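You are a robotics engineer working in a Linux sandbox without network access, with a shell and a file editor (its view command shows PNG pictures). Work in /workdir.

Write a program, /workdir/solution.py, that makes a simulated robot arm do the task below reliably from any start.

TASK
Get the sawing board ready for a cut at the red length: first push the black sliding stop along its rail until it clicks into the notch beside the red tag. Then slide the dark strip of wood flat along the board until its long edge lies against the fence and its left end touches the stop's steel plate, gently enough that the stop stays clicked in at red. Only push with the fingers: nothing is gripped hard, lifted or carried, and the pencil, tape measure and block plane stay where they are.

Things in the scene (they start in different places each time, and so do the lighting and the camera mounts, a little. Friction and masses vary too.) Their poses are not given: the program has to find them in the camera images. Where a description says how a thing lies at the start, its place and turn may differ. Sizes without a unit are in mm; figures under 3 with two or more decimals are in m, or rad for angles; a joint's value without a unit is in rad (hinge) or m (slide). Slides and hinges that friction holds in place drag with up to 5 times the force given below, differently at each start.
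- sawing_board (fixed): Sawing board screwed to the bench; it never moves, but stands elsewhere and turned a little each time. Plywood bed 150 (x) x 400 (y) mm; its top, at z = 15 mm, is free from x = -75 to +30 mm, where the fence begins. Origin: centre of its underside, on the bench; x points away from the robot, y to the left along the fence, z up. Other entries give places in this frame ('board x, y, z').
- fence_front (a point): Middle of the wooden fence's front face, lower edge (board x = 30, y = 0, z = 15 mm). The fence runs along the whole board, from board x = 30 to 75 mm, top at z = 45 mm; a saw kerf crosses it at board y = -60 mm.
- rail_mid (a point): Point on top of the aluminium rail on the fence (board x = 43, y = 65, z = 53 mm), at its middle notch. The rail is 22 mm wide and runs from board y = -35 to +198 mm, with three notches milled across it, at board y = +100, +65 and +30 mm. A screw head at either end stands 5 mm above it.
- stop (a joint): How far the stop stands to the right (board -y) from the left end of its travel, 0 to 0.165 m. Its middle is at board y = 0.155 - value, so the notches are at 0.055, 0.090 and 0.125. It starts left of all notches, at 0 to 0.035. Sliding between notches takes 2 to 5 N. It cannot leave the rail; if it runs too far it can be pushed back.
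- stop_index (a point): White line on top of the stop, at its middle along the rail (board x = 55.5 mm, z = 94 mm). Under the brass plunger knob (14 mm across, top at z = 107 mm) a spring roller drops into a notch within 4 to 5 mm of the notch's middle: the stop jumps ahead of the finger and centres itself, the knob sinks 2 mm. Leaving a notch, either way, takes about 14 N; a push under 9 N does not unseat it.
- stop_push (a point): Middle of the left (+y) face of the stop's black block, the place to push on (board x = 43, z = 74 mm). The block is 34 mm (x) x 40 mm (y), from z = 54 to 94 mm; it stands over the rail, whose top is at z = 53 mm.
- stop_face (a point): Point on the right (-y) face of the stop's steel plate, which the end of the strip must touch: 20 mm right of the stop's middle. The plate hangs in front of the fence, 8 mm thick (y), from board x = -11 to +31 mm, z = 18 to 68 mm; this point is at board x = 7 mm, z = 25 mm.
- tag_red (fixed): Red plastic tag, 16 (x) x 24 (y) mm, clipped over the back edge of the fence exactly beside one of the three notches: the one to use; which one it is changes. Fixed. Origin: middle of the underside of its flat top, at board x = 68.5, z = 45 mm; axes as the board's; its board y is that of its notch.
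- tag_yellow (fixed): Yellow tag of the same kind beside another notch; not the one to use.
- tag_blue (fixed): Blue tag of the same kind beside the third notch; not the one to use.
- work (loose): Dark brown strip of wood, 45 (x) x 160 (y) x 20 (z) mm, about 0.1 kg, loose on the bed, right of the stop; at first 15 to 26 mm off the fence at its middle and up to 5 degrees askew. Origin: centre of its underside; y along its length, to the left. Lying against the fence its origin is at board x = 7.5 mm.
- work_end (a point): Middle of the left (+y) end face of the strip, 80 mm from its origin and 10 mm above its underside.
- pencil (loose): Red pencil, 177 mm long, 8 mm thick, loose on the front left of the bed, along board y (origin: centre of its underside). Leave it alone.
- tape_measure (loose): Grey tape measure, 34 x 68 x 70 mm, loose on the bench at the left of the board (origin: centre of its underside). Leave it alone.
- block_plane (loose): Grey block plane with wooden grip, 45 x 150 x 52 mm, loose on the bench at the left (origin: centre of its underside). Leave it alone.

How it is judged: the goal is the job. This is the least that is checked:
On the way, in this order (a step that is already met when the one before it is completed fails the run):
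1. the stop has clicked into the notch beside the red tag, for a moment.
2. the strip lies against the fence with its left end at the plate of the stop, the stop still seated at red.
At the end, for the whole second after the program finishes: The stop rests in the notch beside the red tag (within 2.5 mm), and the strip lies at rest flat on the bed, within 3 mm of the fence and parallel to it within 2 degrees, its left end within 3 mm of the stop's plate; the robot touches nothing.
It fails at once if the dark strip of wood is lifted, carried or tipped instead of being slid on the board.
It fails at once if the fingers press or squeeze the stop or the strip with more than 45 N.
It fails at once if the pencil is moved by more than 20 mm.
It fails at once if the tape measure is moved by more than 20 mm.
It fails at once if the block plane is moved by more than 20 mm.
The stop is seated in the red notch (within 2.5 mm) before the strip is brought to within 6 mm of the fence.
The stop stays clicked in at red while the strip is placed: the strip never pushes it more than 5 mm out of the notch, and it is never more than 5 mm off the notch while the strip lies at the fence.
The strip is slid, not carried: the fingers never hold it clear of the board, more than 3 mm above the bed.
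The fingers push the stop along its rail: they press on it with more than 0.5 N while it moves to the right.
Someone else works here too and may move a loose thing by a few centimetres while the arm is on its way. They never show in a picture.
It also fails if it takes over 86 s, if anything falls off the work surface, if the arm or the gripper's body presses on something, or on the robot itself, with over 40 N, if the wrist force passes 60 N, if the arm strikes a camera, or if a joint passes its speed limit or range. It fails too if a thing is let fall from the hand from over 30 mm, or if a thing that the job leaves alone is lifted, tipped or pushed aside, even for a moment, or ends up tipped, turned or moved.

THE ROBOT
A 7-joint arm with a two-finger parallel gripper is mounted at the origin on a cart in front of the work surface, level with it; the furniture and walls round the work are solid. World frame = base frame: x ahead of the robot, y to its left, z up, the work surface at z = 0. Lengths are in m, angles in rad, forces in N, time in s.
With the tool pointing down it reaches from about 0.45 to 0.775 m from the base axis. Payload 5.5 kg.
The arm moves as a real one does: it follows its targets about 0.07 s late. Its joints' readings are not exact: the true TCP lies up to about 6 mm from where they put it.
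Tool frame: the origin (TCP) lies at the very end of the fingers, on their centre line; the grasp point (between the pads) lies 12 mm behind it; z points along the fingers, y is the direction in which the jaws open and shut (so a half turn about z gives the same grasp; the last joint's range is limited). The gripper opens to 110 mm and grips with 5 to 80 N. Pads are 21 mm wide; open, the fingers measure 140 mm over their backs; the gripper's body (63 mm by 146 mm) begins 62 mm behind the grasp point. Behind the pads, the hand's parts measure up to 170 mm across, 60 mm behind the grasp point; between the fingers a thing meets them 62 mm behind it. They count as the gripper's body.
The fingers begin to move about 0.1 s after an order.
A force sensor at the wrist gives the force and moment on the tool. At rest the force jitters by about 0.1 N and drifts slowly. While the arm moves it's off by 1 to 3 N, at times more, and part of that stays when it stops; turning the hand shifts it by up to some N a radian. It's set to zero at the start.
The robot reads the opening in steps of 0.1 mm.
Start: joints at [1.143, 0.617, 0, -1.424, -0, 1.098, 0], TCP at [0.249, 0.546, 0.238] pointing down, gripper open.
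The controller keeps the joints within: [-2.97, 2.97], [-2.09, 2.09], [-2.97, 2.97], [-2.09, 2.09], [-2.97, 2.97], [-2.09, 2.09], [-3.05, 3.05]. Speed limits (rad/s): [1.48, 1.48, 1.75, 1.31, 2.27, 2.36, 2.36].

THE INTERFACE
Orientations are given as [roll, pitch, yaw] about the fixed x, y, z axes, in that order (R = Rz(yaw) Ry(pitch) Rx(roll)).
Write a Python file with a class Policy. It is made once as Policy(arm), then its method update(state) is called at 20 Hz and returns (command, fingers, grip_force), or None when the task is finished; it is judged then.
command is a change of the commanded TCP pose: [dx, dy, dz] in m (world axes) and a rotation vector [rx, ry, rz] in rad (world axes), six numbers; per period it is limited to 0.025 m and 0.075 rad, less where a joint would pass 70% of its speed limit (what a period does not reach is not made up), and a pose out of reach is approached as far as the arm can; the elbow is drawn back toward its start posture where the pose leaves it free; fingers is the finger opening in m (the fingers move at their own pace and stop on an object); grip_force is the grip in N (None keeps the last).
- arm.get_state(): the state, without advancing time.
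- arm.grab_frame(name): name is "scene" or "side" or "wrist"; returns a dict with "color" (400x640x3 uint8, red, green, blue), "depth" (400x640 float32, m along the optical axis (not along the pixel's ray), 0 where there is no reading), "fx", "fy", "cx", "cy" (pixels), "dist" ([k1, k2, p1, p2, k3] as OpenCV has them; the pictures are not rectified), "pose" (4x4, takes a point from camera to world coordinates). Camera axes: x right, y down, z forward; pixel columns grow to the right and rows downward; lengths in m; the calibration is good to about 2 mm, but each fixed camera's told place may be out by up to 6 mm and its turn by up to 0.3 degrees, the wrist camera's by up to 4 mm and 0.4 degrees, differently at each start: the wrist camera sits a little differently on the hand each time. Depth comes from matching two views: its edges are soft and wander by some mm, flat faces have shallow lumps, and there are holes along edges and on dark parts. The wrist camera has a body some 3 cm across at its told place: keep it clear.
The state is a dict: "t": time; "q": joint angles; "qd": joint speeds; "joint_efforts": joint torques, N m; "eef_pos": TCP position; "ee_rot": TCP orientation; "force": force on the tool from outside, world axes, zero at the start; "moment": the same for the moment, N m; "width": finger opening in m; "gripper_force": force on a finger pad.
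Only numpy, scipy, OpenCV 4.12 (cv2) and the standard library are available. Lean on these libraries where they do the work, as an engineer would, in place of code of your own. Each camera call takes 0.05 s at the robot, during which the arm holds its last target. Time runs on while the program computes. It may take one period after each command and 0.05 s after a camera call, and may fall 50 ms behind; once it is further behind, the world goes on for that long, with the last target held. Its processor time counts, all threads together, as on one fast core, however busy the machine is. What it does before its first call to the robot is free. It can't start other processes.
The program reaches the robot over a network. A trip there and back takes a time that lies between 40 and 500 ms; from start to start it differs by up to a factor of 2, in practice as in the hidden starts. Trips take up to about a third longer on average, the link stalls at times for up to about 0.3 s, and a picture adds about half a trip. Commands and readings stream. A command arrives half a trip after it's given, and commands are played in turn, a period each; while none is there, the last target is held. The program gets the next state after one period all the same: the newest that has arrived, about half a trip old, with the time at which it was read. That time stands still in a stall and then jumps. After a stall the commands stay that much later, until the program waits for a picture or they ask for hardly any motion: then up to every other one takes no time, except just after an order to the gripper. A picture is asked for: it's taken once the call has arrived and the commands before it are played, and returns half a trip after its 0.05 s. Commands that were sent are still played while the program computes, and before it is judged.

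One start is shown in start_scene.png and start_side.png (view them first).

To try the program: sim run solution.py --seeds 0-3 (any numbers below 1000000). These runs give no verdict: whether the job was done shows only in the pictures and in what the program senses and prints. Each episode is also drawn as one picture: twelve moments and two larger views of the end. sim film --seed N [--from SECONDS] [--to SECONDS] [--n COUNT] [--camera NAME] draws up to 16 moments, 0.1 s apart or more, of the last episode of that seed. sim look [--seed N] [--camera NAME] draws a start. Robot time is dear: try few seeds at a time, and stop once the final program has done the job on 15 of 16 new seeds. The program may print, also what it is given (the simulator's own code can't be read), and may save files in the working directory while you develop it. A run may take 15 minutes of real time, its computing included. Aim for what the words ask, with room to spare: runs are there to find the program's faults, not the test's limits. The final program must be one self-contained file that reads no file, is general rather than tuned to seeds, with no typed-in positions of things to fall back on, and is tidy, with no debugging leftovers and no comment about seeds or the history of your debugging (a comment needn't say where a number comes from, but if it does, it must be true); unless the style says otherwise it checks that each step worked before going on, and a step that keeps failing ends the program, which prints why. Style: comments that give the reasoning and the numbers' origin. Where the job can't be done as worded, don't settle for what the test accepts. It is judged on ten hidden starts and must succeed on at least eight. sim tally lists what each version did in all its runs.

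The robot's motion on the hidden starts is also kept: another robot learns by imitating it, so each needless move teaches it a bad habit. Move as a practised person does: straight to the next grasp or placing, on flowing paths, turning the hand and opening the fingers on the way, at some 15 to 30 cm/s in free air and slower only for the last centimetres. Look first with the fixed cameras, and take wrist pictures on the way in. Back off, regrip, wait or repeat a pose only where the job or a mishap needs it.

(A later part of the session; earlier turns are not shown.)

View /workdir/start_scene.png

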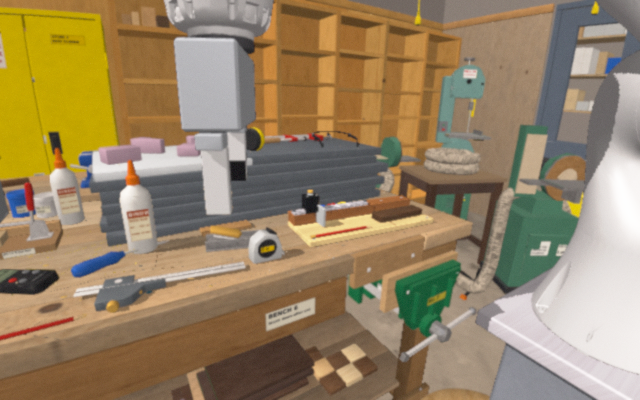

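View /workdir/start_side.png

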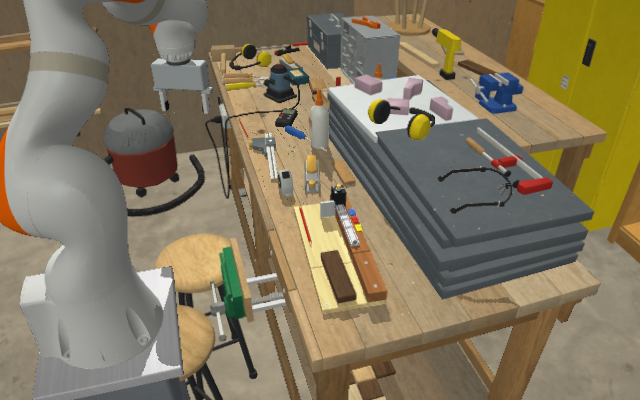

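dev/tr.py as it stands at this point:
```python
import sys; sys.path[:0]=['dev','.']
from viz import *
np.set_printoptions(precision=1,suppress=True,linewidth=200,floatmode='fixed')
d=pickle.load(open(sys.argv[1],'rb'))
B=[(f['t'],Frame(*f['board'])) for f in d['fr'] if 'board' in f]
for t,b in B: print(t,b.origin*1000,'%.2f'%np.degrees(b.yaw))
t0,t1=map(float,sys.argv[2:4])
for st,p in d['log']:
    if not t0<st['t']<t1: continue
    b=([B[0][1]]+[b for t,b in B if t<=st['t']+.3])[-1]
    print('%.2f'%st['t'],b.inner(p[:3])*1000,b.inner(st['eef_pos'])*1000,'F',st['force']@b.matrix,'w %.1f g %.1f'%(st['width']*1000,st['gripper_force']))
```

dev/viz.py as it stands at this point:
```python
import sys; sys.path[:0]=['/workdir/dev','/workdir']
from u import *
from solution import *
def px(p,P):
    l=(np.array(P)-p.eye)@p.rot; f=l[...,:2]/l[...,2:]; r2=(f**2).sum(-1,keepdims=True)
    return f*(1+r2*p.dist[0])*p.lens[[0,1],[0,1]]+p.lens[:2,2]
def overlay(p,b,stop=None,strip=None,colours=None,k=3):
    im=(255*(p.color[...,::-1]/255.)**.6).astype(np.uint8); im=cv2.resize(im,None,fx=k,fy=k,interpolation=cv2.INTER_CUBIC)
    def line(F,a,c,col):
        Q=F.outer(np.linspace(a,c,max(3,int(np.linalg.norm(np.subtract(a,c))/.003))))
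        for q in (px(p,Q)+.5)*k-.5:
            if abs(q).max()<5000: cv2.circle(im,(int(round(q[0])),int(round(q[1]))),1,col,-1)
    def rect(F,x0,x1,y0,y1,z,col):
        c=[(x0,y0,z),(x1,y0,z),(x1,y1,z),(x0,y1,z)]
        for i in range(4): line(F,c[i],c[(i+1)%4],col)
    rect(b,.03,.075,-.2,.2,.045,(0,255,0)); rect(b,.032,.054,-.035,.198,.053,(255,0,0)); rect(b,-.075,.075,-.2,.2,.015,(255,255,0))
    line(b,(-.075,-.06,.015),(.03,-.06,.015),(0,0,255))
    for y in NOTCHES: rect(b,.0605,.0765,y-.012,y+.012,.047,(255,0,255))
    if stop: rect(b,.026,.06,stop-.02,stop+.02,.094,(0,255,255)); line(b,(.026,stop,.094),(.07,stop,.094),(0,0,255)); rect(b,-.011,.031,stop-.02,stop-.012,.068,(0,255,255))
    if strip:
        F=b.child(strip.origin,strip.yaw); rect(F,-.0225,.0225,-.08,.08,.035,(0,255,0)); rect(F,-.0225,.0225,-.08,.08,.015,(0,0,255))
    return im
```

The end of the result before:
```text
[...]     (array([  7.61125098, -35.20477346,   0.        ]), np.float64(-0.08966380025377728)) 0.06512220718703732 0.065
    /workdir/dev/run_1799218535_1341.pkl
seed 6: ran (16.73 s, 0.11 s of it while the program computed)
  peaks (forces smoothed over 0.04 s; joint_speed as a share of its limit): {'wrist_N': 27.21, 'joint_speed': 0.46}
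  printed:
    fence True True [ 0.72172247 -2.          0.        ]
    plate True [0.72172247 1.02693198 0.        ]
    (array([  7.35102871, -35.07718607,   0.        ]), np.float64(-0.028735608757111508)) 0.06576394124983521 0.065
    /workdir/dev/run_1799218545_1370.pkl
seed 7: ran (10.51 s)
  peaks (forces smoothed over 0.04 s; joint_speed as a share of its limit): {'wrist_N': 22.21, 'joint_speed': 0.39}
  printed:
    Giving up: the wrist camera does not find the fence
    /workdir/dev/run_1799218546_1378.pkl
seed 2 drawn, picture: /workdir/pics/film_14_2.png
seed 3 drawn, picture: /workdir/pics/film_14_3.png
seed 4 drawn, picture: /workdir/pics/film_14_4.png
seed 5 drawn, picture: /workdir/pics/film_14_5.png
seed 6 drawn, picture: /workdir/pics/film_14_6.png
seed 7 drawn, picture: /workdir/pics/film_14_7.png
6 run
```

```bash
cd /workdir; python3 dev/tr.py dev/run_1799218530_1342.pkl 3.4 8; cat > dev/ov.py <<'E'
import sys; sys.path[:0]=['dev','.']
from viz import *
np.set_printoptions(precision=1,suppress=True,linewidth=200)
d=pickle.load(open(sys.argv[1],'rb')); ims=[]; b=None
for i,f in enumerate(d['fr']):
    if 'board' in f: b=Frame(*f['board'])
    if b is None: continue
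    p=Picture(f,d['shift']); s=find_stop(p,b); w=find_strip(p,b)
    print(i,f['t'],b.origin*1000,'%.2f'%np.degrees(b.yaw),s,w and (w.origin*1000,np.degrees(w.yaw)))
    if str(i) in sys.argv[3:]: ims.append(overlay(p,b,s,w,k=2))
cv2.imwrite(sys.argv[2],np.vstack(ims))
E
python3 dev/ov.py dev/run_1799218530_1342.pkl dev/a.png 2 3;python3 dev/ov.py dev/run_1799218546_1378.pkl dev/b.png 3 4
```

View /workdir/dev/a.png

View /workdir/dev/b.png

```text
3.1917 [613.7  49.7   1.0] -3.79
5.5333 [612.7  50.1   1.5] -3.86
5.9833 [612.8  50.1   1.5] -3.80
6.3833 [612.7  50.1   1.4] -3.82
3.44 [ 30.7 197.2 121.6] [ 21.5 209.0 136.4] F [0.6 1.3 1.1] w 0.4 g 0.0
3.49 [ 34.5 192.5 115.4] [ 22.7 207.5 134.5] F [-0.5  1.9  0.9] w 0.4 g 0.0
3.54 [ 38.0 188.0 108.5] [ 24.6 205.2 131.5] F [-0.4  1.6  1.1] w 0.4 g 0.0
3.59 [ 40.6 184.8 101.4] [ 27.1 202.0 127.5] F [0.1 2.3 1.6] w 0.4 g 0.0
3.64 [ 42.1 182.9  94.3] [ 30.3 198.0 122.4] F [-0.8  2.7 -0.8] w 0.4 g 0.0
3.68 [ 42.8 182.0  87.7] [ 33.3 194.2 117.5] F [-0.5  0.3  0.8] w 0.4 g 0.0
3.73 [ 43.0 181.8  82.3] [ 36.7 189.8 111.2] F [ 1.9 -0.9  0.9] w 0.4 g 0.0
3.77 [ 43.0 181.4  77.9] [ 38.9 186.9 105.8] F [0.6 0.1 1.2] w 0.4 g 0.0
3.84 [ 43.0 180.2  74.8] [ 41.6 183.5  96.7] F [ 0.8 -0.7  0.6] w 0.4 g 0.0
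3.89 [ 43.0 178.0  73.0] [ 42.6 182.2  90.1] F [ 0.0 -0.5 -1.5] w 0.4 g 0.0
3.94 [ 43.0 175.5  72.2] [ 42.9 181.6  84.2] F [-0.3  0.0 -1.7] w 0.4 g 0.0
3.97 [ 43.0 173.4  72.0] [ 42.9 181.5  81.6] F [ 0.1 -0.3 -1.5] w 0.4 g 0.0
3.97 [ 43.0 171.4  72.0] [ 42.9 181.5  81.6] F [ 0.1 -0.3 -1.5] w 0.4 g 0.0
3.97 [ 43.0 169.4  72.0] [ 42.9 181.5  81.6] F [ 0.1 -0.3 -1.5] w 0.4 g 0.0
3.97 [ 43.0 167.4  72.0] [ 42.9 181.5  81.6] F [ 0.1 -0.3 -1.5] w 0.4 g 0.0
4.19 [ 43.0 165.4  72.0] [ 43.0 177.8  72.9] F [ 0.1  0.1 -0.0] w 0.4 g 0.0
4.23 [ 43.0 163.4  72.0] [ 43.0 177.9  72.9] F [0.3 0.5 0.1] w 0.4 g 0.0
4.29 [ 43.0 161.4  72.0] [ 43.0 177.4  72.7] F [ 0.2  1.9 -0.4] w 0.4 g 0.0
4.34 [ 43.0 159.4  72.0] [ 43.0 175.3  72.2] F [ 0.1  0.6 -0.8] w 0.4 g 0.0
4.38 [ 43.0 157.4  72.0] [ 42.9 173.5  72.0] F [ 0.0  0.3 -0.4] w 0.4 g 0.0
4.44 [ 43.0 155.4  72.0] [ 43.0 171.0  72.0] F [-0.5 11.1 -1.3] w 0.4 g 6.0
4.48 [ 43.0 153.4  72.0] [ 43.0 170.1  72.0] F [ 1.4 13.9 -5.4] w 0.4 g 6.3
4.54 [ 43.0 151.4  72.0] [ 42.9 168.2  72.0] F [ 2.0 15.3 -6.1] w 0.4 g 7.1
4.58 [ 43.0 149.4  72.0] [ 42.9 166.9  72.0] F [ 2.0 16.0 -5.7] w 0.4 g 7.3
4.64 [ 43.0 147.4  72.0] [ 42.9 164.3  72.1] F [ 2.2 15.2 -5.4] w 0.4 g 7.4
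4.68 [ 43.0 145.4  72.0] [ 42.9 162.7  72.0] F [ 1.9 15.2 -5.3] w 0.4 g 7.4
4.74 [ 43.0 143.4  72.0] [ 42.9 160.4  72.0] F [ 1.6 15.4 -4.5] w 0.4 g 7.4
4.79 [ 43.0 141.4  72.0] [ 42.9 158.4  72.0] F [ 1.0 14.7 -3.6] w 0.4 g 7.4
4.84 [ 43.0 139.9  72.0] [ 42.9 156.4  72.0] F [ 1.0 15.7 -3.3] w 0.4 g 7.4
4.89 [ 43.0 138.8  72.0] [ 42.8 154.4  72.0] F [ 0.6 14.1 -3.4] w 0.4 g 6.3
4.93 [ 43.0 137.8  72.0] [ 42.8 152.5  72.0] F [-1.0  7.7 -1.6] w 0.4 g 3.3
4.98 [ 43.0 136.8  72.0] [ 42.8 149.9  72.0] F [-2.6  4.0  0.5] w 0.4 g 1.9
5.03 [ 43.0 136.2  72.0] [ 42.8 148.2  72.0] F [-1.5 22.4 -4.6] w 0.4 g 10.6
5.09 [ 43.0 136.0  72.0] [ 42.8 147.0  72.0] F [ 0.5 27.9 -7.4] w 0.4 g 13.1
5.14 [ 42.8 136.3  72.1] [ 42.8 145.3  72.1] F [ 0.7 25.1 -7.0] w 0.4 g 11.4
5.58 [ 43.2 136.7  71.9] [ 43.6 136.4  71.5] F [-3.1  8.8  0.3] w 0.4 g 4.0
5.63 [ 43.0 136.7  72.0] [ 43.6 136.4  71.5] F [-3.1  8.7  0.3] w 0.4 g 3.9
5.68 [ 43.1 136.2  72.0] [ 43.6 136.5  71.5] F [-1.7  7.6 -1.2] w 0.4 g 3.4
5.73 [ 43.1 136.0  72.0] [ 43.5 136.6  71.5] F [ 2.1  4.1 -3.9] w 0.4 g 1.8
5.78 [ 43.0 136.3  72.0] [ 43.3 136.7  71.7] F [0.2 0.7 0.3] w 0.4 g 0.0
6.03 [ 43.0 136.6  72.0] [ 43.1 136.5  72.0] F [ 3.4  6.2 -4.6] w 0.4 g 2.8
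6.08 [ 43.0 136.3  72.1] [ 43.1 136.5  72.1] F [ 3.4  6.2 -4.6] w 0.4 g 2.8
6.13 [ 43.0 136.0  72.1] [ 43.1 136.5  72.1] F [ 2.8  4.4 -3.3] w 0.4 g 1.9
6.18 [ 43.0 136.0  72.1] [ 43.1 136.6  72.1] F [ 1.4  2.2 -1.2] w 0.4 g 0.8
2 3.1917 [613.7  49.7   1. ] -3.79 0.13676865385084652 None
3 5.5333 [612.7  50.1   1.5] -3.86 0.10220383543706671 None
4 5.9833 [612.8  50.1   1.5] -3.80 0.10170541700325277 None
5 6.3833 [612.7  50.1   1.4] -3.82 0.10167516703261611 None
2 3.075 [543.5  56.8   2.3] -2.03 0.13405806117641722 None
3 6.9583 [542.   56.7   1.9] -2.17 0.030627225972891768 None
4 8.7333 [542.   56.7   1.9] -2.17 None (array([-10.4, -69.8,   0. ]), np.float64(-0.04536728318280111))
5 8.9333 [542.   56.7   1.9] -2.17 None (array([-10.5, -69.8,   0. ]), np.float64(-0.059517989280772524))
6 9.15 [542.   56.7   1.9] -2.17 None (array([-10.5, -69.8,   0. ]), np.float64(-0.05861304490332555))
```

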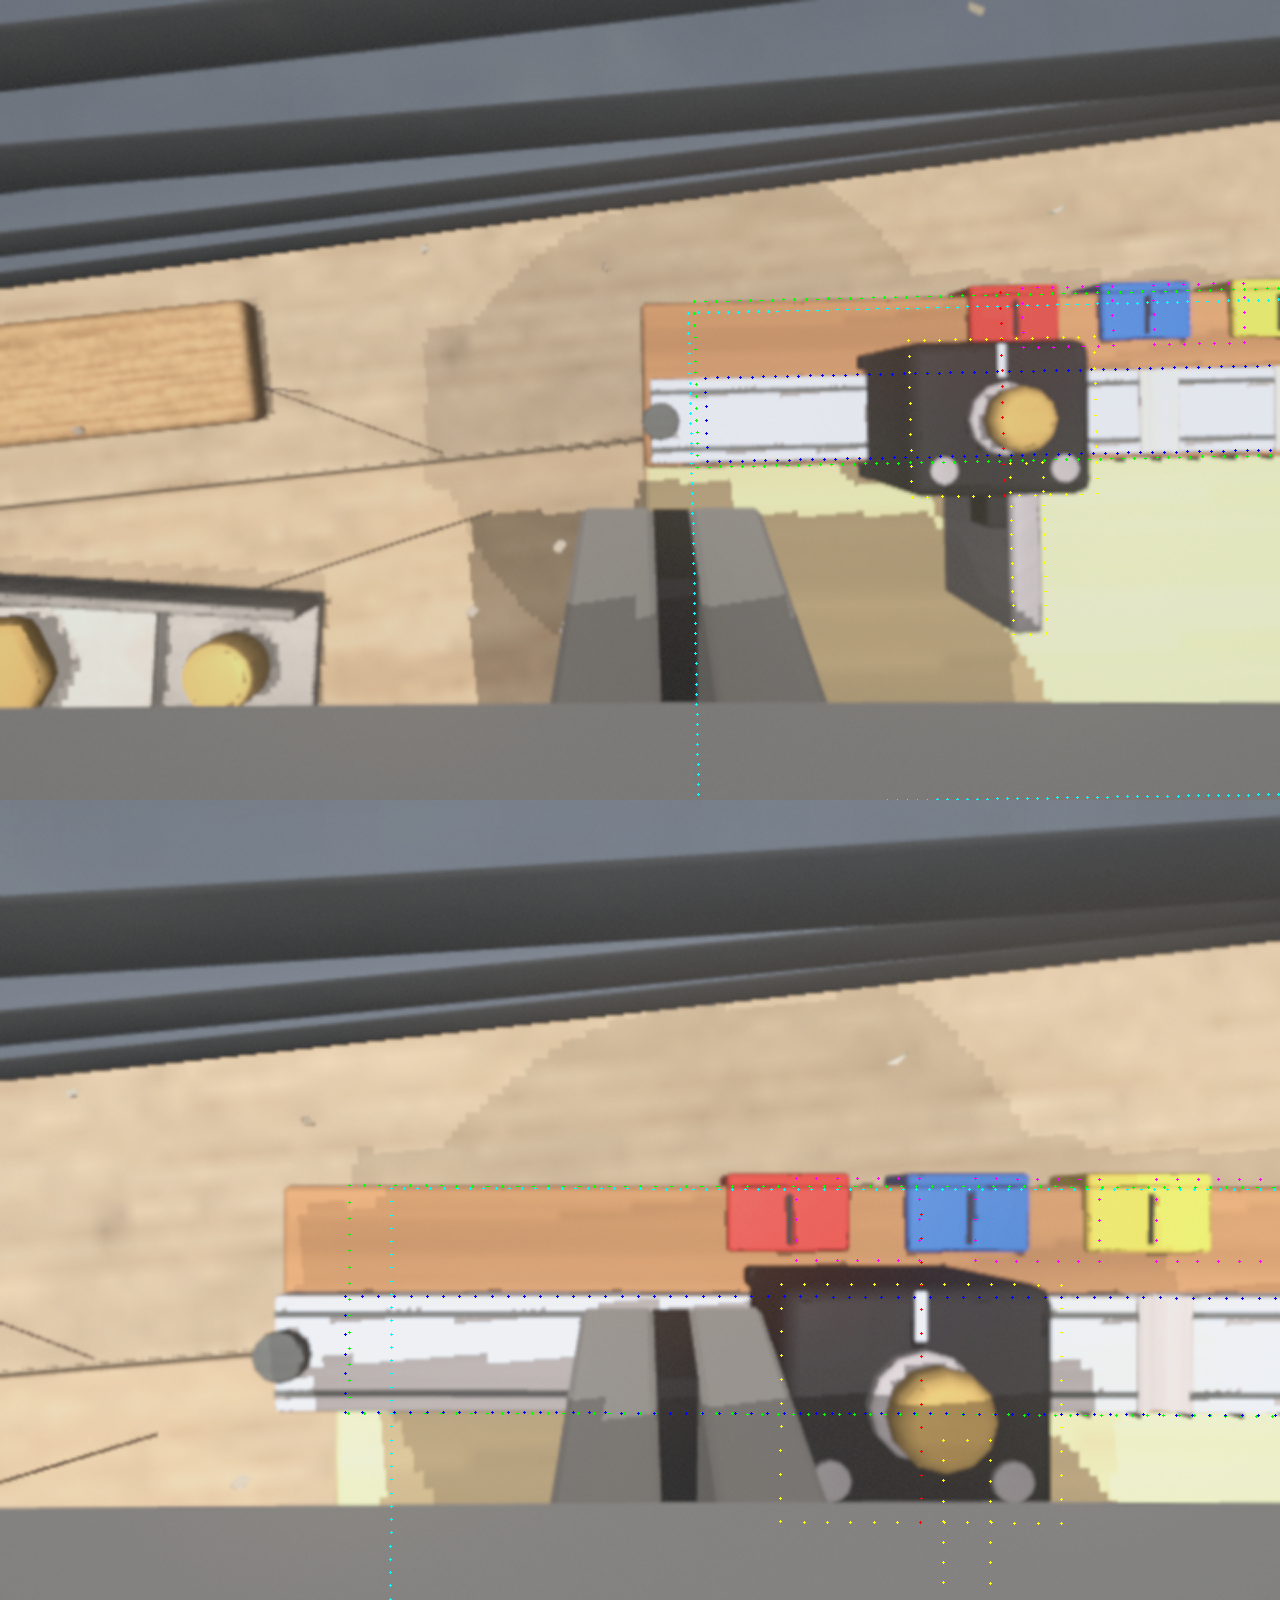

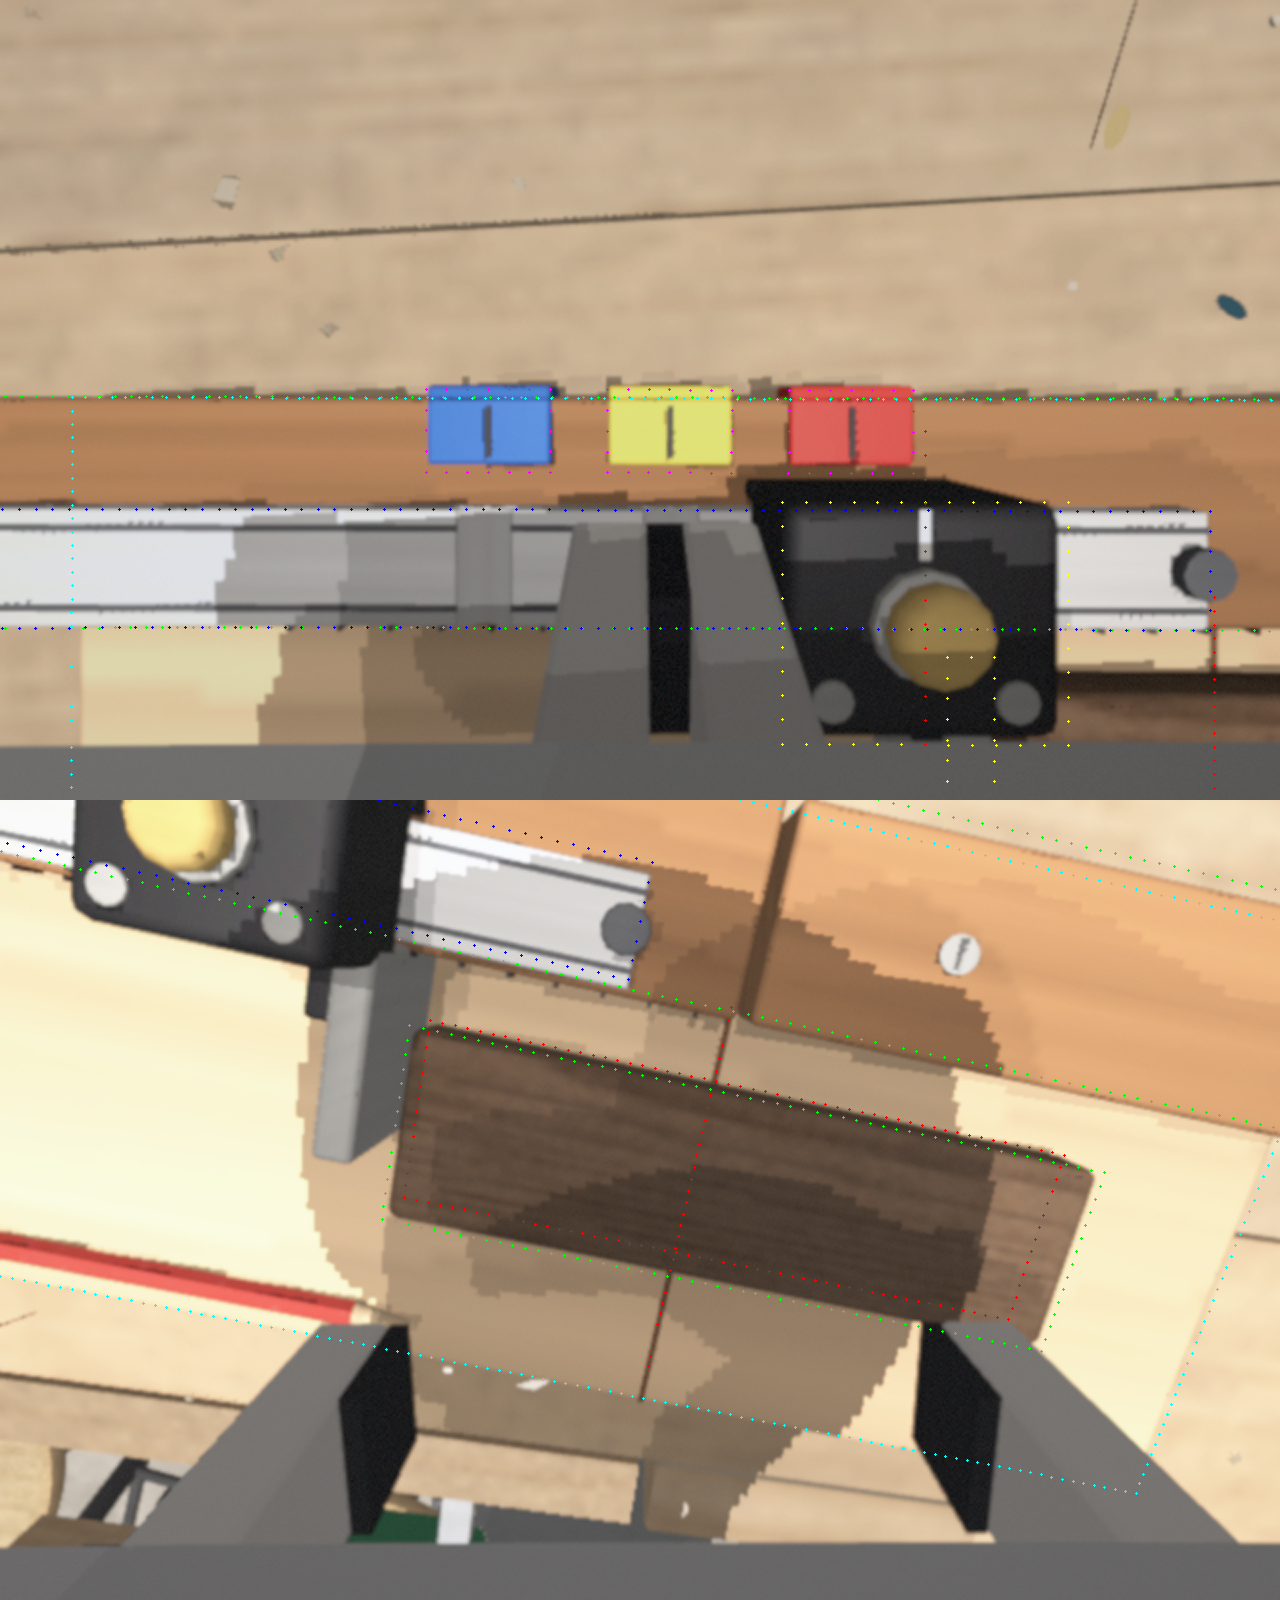

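```bash
cd /workdir; cat > dev/v10.py <<'E'
import sys,time; sys.path[:0]=['dev','.']
from viz import *
np.set_printoptions(precision=1,suppress=True,linewidth=200)
ims=[]
for fn in sorted(glob.glob('dev/run_*.pkl')):
    d=pickle.load(open(fn,'rb')); p=Picture(d['fr'][0])
    b,c=find_board_roughly(p); b=level_board(p,b); s,l=find_strip_roughly(p,b,1,.008)
    B=Frame(*d['fr'][2]['board'])
    w=None
    for f in d['fr'][4:5]:
        w=find_strip(Picture(f,d['shift']),Frame(*f['board']) if 'board' in f else B)
    print(fn[-14:],b.origin*1000,'%.1f'%np.degrees(b.yaw),'tag err',B.inner(b.outer((.0685,.065,0)))*1000-(68.5,65,0),'%.1f'%np.degrees(b.yaw-B.yaw),'strip side',B.inner(s.origin)*1000,'wrist',w and w.origin*1000,'shift',d['shift']*1000)
    ims.append(cv2.resize(p.color[150:350,250:430,::-1],None,fx=2.5,fy=2.5,interpolation=cv2.INTER_CUBIC))
cv2.imwrite('dev/a.png',np.vstack([np.hstack(ims[:4]),np.hstack(ims[4:8])]))
E
python3 dev/v10.py
```

View /workdir/dev/a.png

```text
18361_1247.pkl [515.   15.6  -5.3] -4.3 tag err [-5.4  3.1 -6. ] 0.2 strip side [ -23.8 -102.    -6. ] wrist [ -14.8 -103.     0. ] shift [-0.7 -0.9  3.2]
18362_1249.pkl [559.3 112.3  -4.1] 5.1 tag err [ 0.9 -6.6 -6.5] -1.1 strip side [ -30.4 -114.1   -6.5] wrist [ -26.5 -109.3    0. ] shift [ 3.3 -0.1  1.9]
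18530_1342.pkl [606.9  58.6  -1.4] -5.2 tag err [-5.8  6.8 -2.3] -1.4 strip side [-32.6 -92.3  -2.3] wrist None shift [ 0.5  2.7 -0.2]
18535_1336.pkl [563.6 136.8   2.1] -4.8 tag err [-5.7  7.9  0.7] -5.0 strip side [-38.6 -80.4   0.7] wrist [-18.5 -94.6   0. ] shift [ 0.5 -1.4  1.8]
18535_1338.pkl [590.3  89.   -4.8] 0.1 tag err [ 1.1 -1.  -6. ] -1.7 strip side [ -34.7 -109.4   -6. ] wrist None shift [0.4 1.2 3.6]
18535_1341.pkl [517.2  20.1   4.1] -0.8 tag err [-5.2 -1.9  3. ] 1.1 strip side [ -19.5 -114.5    3. ] wrist [ -11.4 -110.3    0. ] shift [-0.2  4.3  1.2]
18545_1370.pkl [508.7 143.4   1.8] -3.2 tag err [3.5 0.4 1.7] -2.6 strip side [-14.7 -94.4   1.7] wrist None shift [-0.8  0.3  5. ]
18546_1378.pkl [537.1  61.5  -0.6] -3.4 tag err [-5.   2.9 -2.9] -1.3 strip side [-16.1 -43.3  -2.9] wrist [-12.  -69.7   0. ] shift [1.7 1.2 3.2]
```

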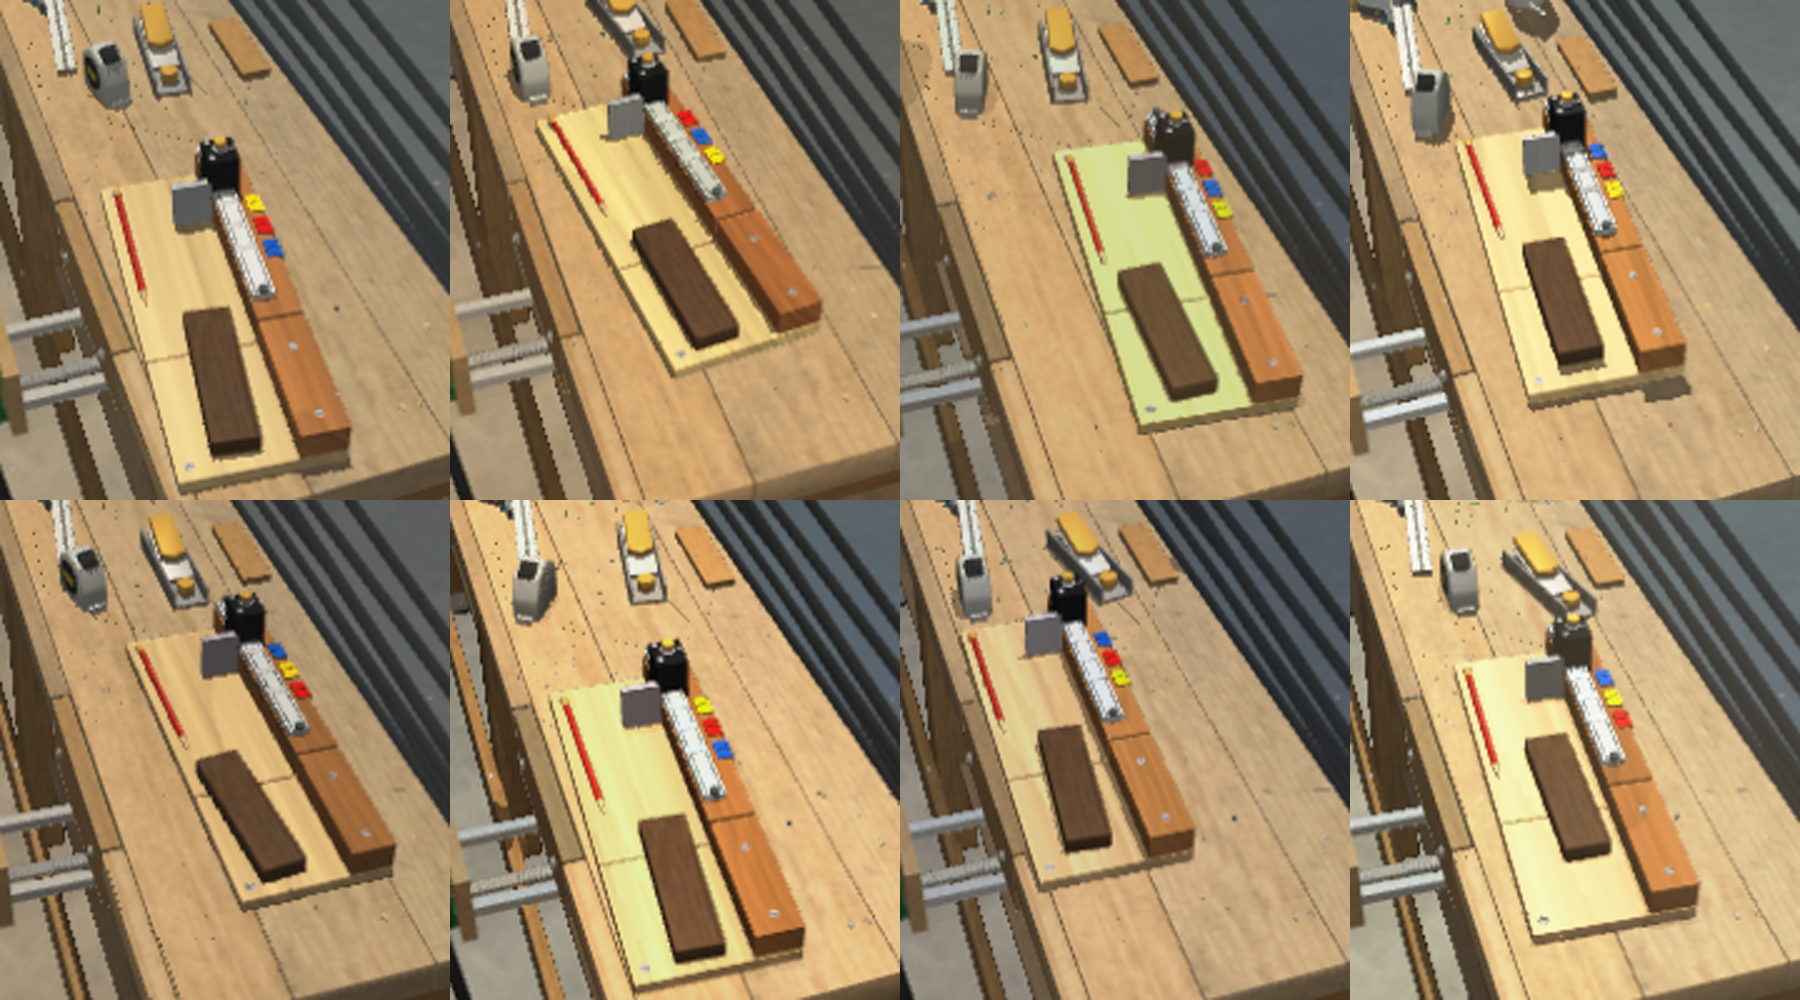

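```bash
cd /workdir; cat > dev/v11.py <<'E'
import sys,time; sys.path[:0]=['dev','.']
from viz import *
np.set_printoptions(precision=1,suppress=True,linewidth=220)
for fn in sorted(glob.glob('dev/run_*.pkl')):
    d=pickle.load(open(fn,'rb')); p=Picture(d['fr'][0]); b,c=find_board_roughly(p)
    o=''
    for p,b in ((p,b),(Picture(d['fr'][2],d['shift']),Frame(*d['fr'][2]['board']))):
        hsv=cv2.cvtColor(p.color,cv2.COLOR_RGB2HSV)
        for name in ('red','yellow','blue','fence','bed'):
            q={'fence':(.063,.15 if p.eye[2]<.5 else -.1,.045),'bed':(0,.05,.015)}.get(name) or (.0685,NOTCHES[c.index(name)]+(0.006 if p.eye[2]<.5 else .003),.048)
            u,v=px(p,b.outer(q)).round().astype(int)
            o+=' %s%s'%(name[0],hsv[v,u] if 0<=u<640 and 0<=v<400 else None)
        o+=' |'
    B=Frame(*d['fr'][2]['board'])
    F=np.array([s['force']@B.matrix for s,_ in d['log']]); t=np.array([s['t'] for s,_ in d['log']]); g=np.array([s['gripper_force'] for s,_ in d['log']])
    k=(t<d['fr'][3]['t'])&(F[:,1]>4)
    print(fn[-8:-4],o); print('     stop median %.1f max %.1f |F| %.1f'%(np.median(F[k,1]),F[k,1].max(),np.linalg.norm(F[k],axis=1).max()),'strip phase max',abs(F[t>d['fr'][4]['t']]).max(0), 'rtt~%.3f'%d['fr'][0]['t'])
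E
python3 dev/v11.py; python3 dev/tr.py dev/run_1799218535_1336.pkl 10.3 13.8
```

```text
1247  r[  1 217 190] y[ 26 223 232] b[108 200 152] f[ 14 161 176] b[ 19 109 211] | r[  1 218 174] y[ 24 192 213] bNone f[ 12 166 149] b[ 17 112  64] |
     stop median 11.5 max 20.5 |F| 21.2 strip phase max [8.5 9.3 6.9] rtt~0.142
1249  r[  1 227 222] y[ 25 227 225] b[107 208 184] f[ 13 173 180] b[ 21 116 229] | r[  2 206 210] y[ 26 182 218] b[112 161 160] f[ 11 171 160] b[ 19 122 202] |
     stop median 12.5 max 13.4 |F| 14.1 strip phase max [14.1  8.3  9.9] rtt~0.158
1342  r[  2 201 180] y[ 31 206 186] b[109 180 177] f[ 14 164 205] b[ 32  90 221] | r[  1 204 205] yNone b[110 193 200] f[ 12 162 168] b[ 33  70 216] |
     stop median 15.3 max 27.9 |F| 28.9 strip phase max [3.4 6.2 4.6] rtt~0.150
1336  r[  1 200 204] y[ 27 216 245] b[109 188 209] f[ 14 164 197] b[ 25  86 252] | r[  1 219 172] yNone b[111 208 159] f[ 13 169 169] b[ 18 120 108] |
     stop median 12.1 max 22.9 |F| 23.5 strip phase max [5.5 4.1 4.2] rtt~0.242
1338  r[  1 225 203] y[ 23 220 206] b[108 210 157] f[ 14 163 163] b[ 19 110 225] | rNone y[ 25 184 242] b[109 197 188] f[ 13 164 182] b[ 19 103 232] |
     stop median 12.2 max 24.2 |F| 24.9 strip phase max [5.9 4.6 3.3] rtt~0.158
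1341  r[  2 226 222] y[ 31 217 195] b[108 207 202] f[ 14 176 200] b[ 29  87 235] | r[  1 212 200] y[ 32 170 215] b[110 207 195] f[ 12 177 131] b[ 26  94 204] |
     stop median 12.0 max 23.8 |F| 24.8 strip phase max [4.4 4.7 2.8] rtt~0.117
1370  r[  1 220 189] y[ 30 220 188] b[109 210 169] f[ 14 160 178] b[ 17 106 221] | r[  1 218 153] yNone b[111 207 149] f[ 13 167 151] b[ 20 105 155] |
     stop median 14.4 max 25.8 |F| 28.8 strip phase max [4.9 5.4 5.6] rtt~0.150
1378  r[  3 205 234] y[ 30 195 218] b[111 153 175] f[ 14 159 223] b[ 14 126 119] | rNone y[ 31 182 203] b[110 207 187] f[ 12 172 142] b[ 19 105 199] |
2.9833 [574.6 122.8   1.4] 0.11
6.1 [563.0 127.3   1.1] -3.75
8.2583 [560.8 127.3   0.7] -4.14
14.35 [560.9 127.8   0.8] -4.09
10.31 [-17.5 -80.4  25.5] [-17.6 -90.8  25.5] F [ 0.4 -1.1  0.1] w 84.1 g 0.3
10.36 [-17.5 -79.6  25.5] [-17.5 -87.9  25.5] F [-0.1 -1.2  0.7] w 84.1 g 0.4
10.41 [-17.5 -78.9  25.5] [-17.5 -85.1  25.5] F [-0.5 -0.4  0.6] w 84.1 g 0.4
10.46 [-17.5 -78.3  25.5] [-17.5 -83.0  25.5] F [-0.2 -0.0  0.7] w 84.1 g 0.3
10.51 [-17.5 -78.1  25.5] [-17.5 -81.7  25.5] F [-0.3 -0.3  0.5] w 84.1 g 0.3
10.56 [-17.3 -78.1  25.5] [-17.5 -80.8  25.5] F [-0.2 -0.8  0.3] w 84.1 g 0.3
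10.62 [-17.1 -78.1  25.5] [-17.5 -80.0  25.5] F [-0.1 -0.8  0.3] w 84.1 g 0.3
10.67 [-16.9 -78.1  25.5] [-17.5 -79.3  25.5] F [-0.0 -0.6  0.2] w 84.1 g 0.3
10.71 [-16.9 -78.1  25.5] [-17.5 -78.7  25.5] F [ 0.1 -0.1  0.5] w 84.1 g 0.3
10.77 [-16.9 -78.1  25.5] [-17.5 -78.2  25.5] F [-0.2 -0.5  0.5] w 84.1 g 0.3
10.81 [-16.9 -78.1  25.5] [-17.5 -78.1  25.5] F [-0.6 -0.6  0.7] w 84.1 g 0.5
10.86 [-16.7 -78.1  25.5] [-17.3 -78.1  25.5] F [-0.8 -0.7  0.7] w 84.1 g 0.5
10.91 [-16.5 -78.1  25.5] [-17.1 -78.1  25.5] F [-0.4 -0.7  0.5] w 84.1 g 0.3
10.97 [-16.4 -78.1  25.5] [-17.0 -78.1  25.5] F [-0.5 -0.5  0.3] w 84.1 g 0.2
11.00 [-16.3 -78.1  25.5] [-16.9 -78.1  25.5] F [-0.5 -0.6  0.2] w 84.1 g 0.2
11.06 [-16.2 -78.1  25.5] [-16.8 -78.1  25.5] F [-0.6 -0.7  0.4] w 84.1 g 0.2
11.11 [-16.1 -78.1  25.5] [-16.7 -78.1  25.5] F [-0.7 -0.5  0.5] w 84.1 g 0.2
11.17 [-15.9 -78.1  25.5] [-16.5 -78.1  25.5] F [-0.5 -0.5  0.5] w 84.1 g 0.2
11.22 [-15.8 -78.1  25.5] [-16.4 -78.1  25.5] F [-0.5 -0.4  0.4] w 84.1 g 0.2
11.26 [-15.7 -78.1  25.5] [-16.3 -78.1  25.5] F [-0.5 -0.5  0.4] w 84.1 g 0.3
11.31 [-15.6 -78.1  25.5] [-16.2 -78.1  25.5] F [-1.7 -0.7  1.2] w 84.1 g 0.8
11.37 [-16.4 -78.1  25.5] [-16.2 -78.1  25.5] F [-3.3 -0.8  2.4] w 84.1 g 1.7
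11.42 [-16.4 -77.9  25.5] [-16.1 -78.1  25.5] F [-4.2 -0.7  3.3] w 84.1 g 2.2
11.47 [-16.4 -77.7  25.5] [-16.1 -78.1  25.5] F [-5.0 -0.9  3.7] w 84.1 g 2.5
11.50 [-16.4 -77.5  25.5] [-16.1 -78.1  25.5] F [-5.5 -1.0  4.2] w 84.1 g 2.8
11.55 [-16.4 -77.5  25.5] [-16.2 -78.1  25.5] F [-1.6 -0.6  1.9] w 84.1 g 0.8
11.61 [-16.4 -77.4  25.5] [-16.4 -78.0  25.5] F [-0.3 -0.4 -0.0] w 84.1 g 0.0
11.67 [-16.4 -77.2  25.5] [-16.4 -77.8  25.5] F [-0.1 -0.4 -0.0] w 84.1 g 0.1
11.70 [-16.4 -77.1  25.5] [-16.4 -77.7  25.5] F [-0.1 -0.6 -0.1] w 84.1 g 0.2
11.76 [-16.4 -76.9  25.5] [-16.4 -77.5  25.5] F [ 0.0 -0.5  0.1] w 84.1 g 0.2
11.81 [-16.4 -76.9  25.5] [-16.4 -77.5  25.5] F [ 0.0 -0.9  0.1] w 84.1 g 0.2
11.84 [-16.4 -76.8  25.5] [-16.4 -77.4  25.5] F [-0.0 -0.9 -0.0] w 84.1 g 0.2
11.92 [-16.4 -76.6  25.5] [-16.4 -77.2  25.5] F [-0.2 -0.7  0.2] w 84.1 g 0.2
11.97 [-16.4 -76.4  25.5] [-16.4 -77.0  25.5] F [-0.2 -0.6  0.3] w 84.1 g 0.2
12.02 [-16.4 -76.3  25.5] [-16.4 -76.9  25.5] F [-0.2 -0.7  0.1] w 84.1 g 0.2
12.07 [-16.4 -76.2  25.5] [-16.4 -76.8  25.5] F [-0.1 -0.9  0.1] w 84.1 g 0.2
12.12 [-16.4 -76.1  25.5] [-16.4 -76.7  25.5] F [-0.0 -0.8 -0.1] w 84.1 g 0.2
12.16 [-16.4 -76.0  25.5] [-16.4 -76.6  25.5] F [-0.1 -0.6 -0.1] w 84.1 g 0.2
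12.21 [-16.4 -75.8  25.5] [-16.4 -76.4  25.5] F [ 0.1 -0.8  0.1] w 84.1 g 0.2
12.26 [-16.4 -75.7  25.5] [-16.4 -76.3  25.5] F [-0.0 -0.9  0.1] w 84.1 g 0.2
12.30 [-16.4 -75.6  25.5] [-16.4 -76.2  25.5] F [-0.1 -0.8  0.2] w 84.1 g 0.2
12.37 [-16.4 -75.5  25.5] [-16.4 -76.1  25.5] F [-0.2 -0.7  0.0] w 84.1 g 0.2
12.41 [-16.4 -75.4  25.5] [-16.4 -76.0  25.5] F [-0.1 -0.6  0.1] w 84.1 g 0.2
12.46 [-16.4 -75.2  25.5] [-16.4 -75.8  25.5] F [ 0.1 -0.8  0.1] w 84.1 g 0.2
12.52 [-16.4 -75.1  25.5] [-16.4 -75.7  25.5] F [ 0.0 -1.0  0.0] w 84.1 g 0.2
12.56 [-16.4 -75.0  25.5] [-16.4 -75.6  25.5] F [-0.1 -0.8  0.0] w 84.1 g 0.2
12.61 [-16.4 -74.9  25.5] [-16.4 -75.5  25.5] F [-0.1 -1.0 -0.1] w 84.1 g 0.2
12.66 [-16.4 -74.7  25.5] [-16.4 -75.3  25.5] F [-0.1 -0.9  0.2] w 84.1 g 0.2
12.72 [-16.4 -74.6  25.5] [-16.4 -75.2  25.5] F [-0.0 -0.9  0.3] w 84.1 g 0.2
12.77 [-16.4 -74.5  25.5] [-16.4 -75.1  25.5] F [-0.0 -0.8  0.1] w 84.1 g 0.2
12.82 [-16.4 -74.4  25.5] [-16.4 -75.0  25.5] F [-0.2 -1.5  0.1] w 84.1 g 0.6
12.87 [-16.4 -74.3  25.5] [-16.4 -74.9  25.5] F [-0.3 -2.0  0.3] w 84.1 g 0.9
12.92 [-16.4 -75.0  25.5] [-16.4 -74.8  25.5] F [-0.3 -2.9  0.2] w 84.1 g 1.2
12.97 [-16.6 -75.3  25.5] [-16.4 -74.7  25.5] F [-0.1 -3.6  0.2] w 84.1 g 1.5
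13.02 [-17.7 -76.3  25.5] [-16.4 -74.7  25.5] F [-0.2 -4.1  0.2] w 84.1 g 1.8
13.07 [-19.5 -78.2  25.6] [-16.4 -74.7  25.5] F [-0.1 -3.8  0.0] w 84.1 g 1.9
13.11 [-21.2 -79.8  26.2] [-16.4 -74.9  25.5] F [ 0.3 -1.5  0.1] w 84.1 g 0.6
13.16 [-22.1 -80.7  28.0] [-16.5 -75.1  25.5] F [ 0.7 -0.2  0.0] w 84.1 g 0.0
13.21 [-22.4 -81.0  31.2] [-17.2 -75.7  25.5] F [ 0.7  0.0 -0.4] w 84.1 g 0.0
13.25 [-22.4 -81.0  35.9] [-18.2 -76.7  25.5] F [0.5 1.0 0.2] w 84.1 g 0.0
13.32 [-22.4 -81.0  42.1] [-20.4 -78.9  26.0] F [-0.2 -0.1 -1.0] w 84.1 g 0.0
13.36 [-22.3 -80.8  49.7] [-21.5 -80.1  27.0] F [-0.5 -0.7 -1.7] w 84.1 g 0.0
13.40 [-21.8 -79.6  58.7] [-22.2 -80.8  28.8] F [-0.2 -0.8 -1.4] w 84.1 g 0.0
13.46 [-20.7 -77.2  68.1] [-22.5 -81.1  32.9] F [ 0.0 -0.8 -1.1] w 84.1 g 0.0
13.50 [-19.1 -73.5  77.0] [-22.5 -81.1  37.1] F [ 0.2 -0.3 -1.5] w 84.1 g 0.0
13.56 [-16.9 -68.5  85.5] [-22.5 -80.9  44.8] F [-0.3 -0.3 -1.5] w 84.1 g 0.0
13.61 [-14.1 -62.1  94.1] [-22.2 -80.3  52.8] F [-1.0 -2.8 -0.7] w 84.1 g 0.0
13.66 [-11.1 -55.3 102.8] [-21.4 -78.7  61.8] F [-0.4 -2.0  0.2] w 84.1 g 0.0
13.71 [ -8.3 -49.0 110.8] [-20.1 -75.9  71.0] F [-1.4 -2.3 -0.0] w 84.1 g 0.0
13.76 [ -6.0 -43.7 117.6] [-18.2 -71.8  79.8] F [-1.0 -2.4 -0.6] w 84.1 g 0.0
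Traceback (most recent call last):
  File "/workdir/dev/v11.py", line 17, in <module>
    print(fn[-8:-4],o); print('     stop median %.1f max %.1f |F| %.1f'%(np.median(F[k,1]),F[k,1].max(),np.linalg.norm(F[k],axis=1).max()),'strip phase max',abs(F[t>d['fr'][4]['t']]).max(0), 'rtt~%.3f'%d['fr'][0]['t'])
                                                                                                                                                             ~~~~~~~~~~~~~~~~~~~~~~~~~~~~~^^^
ValueError: zero-size array to reduction operation maximum which has no identity
```

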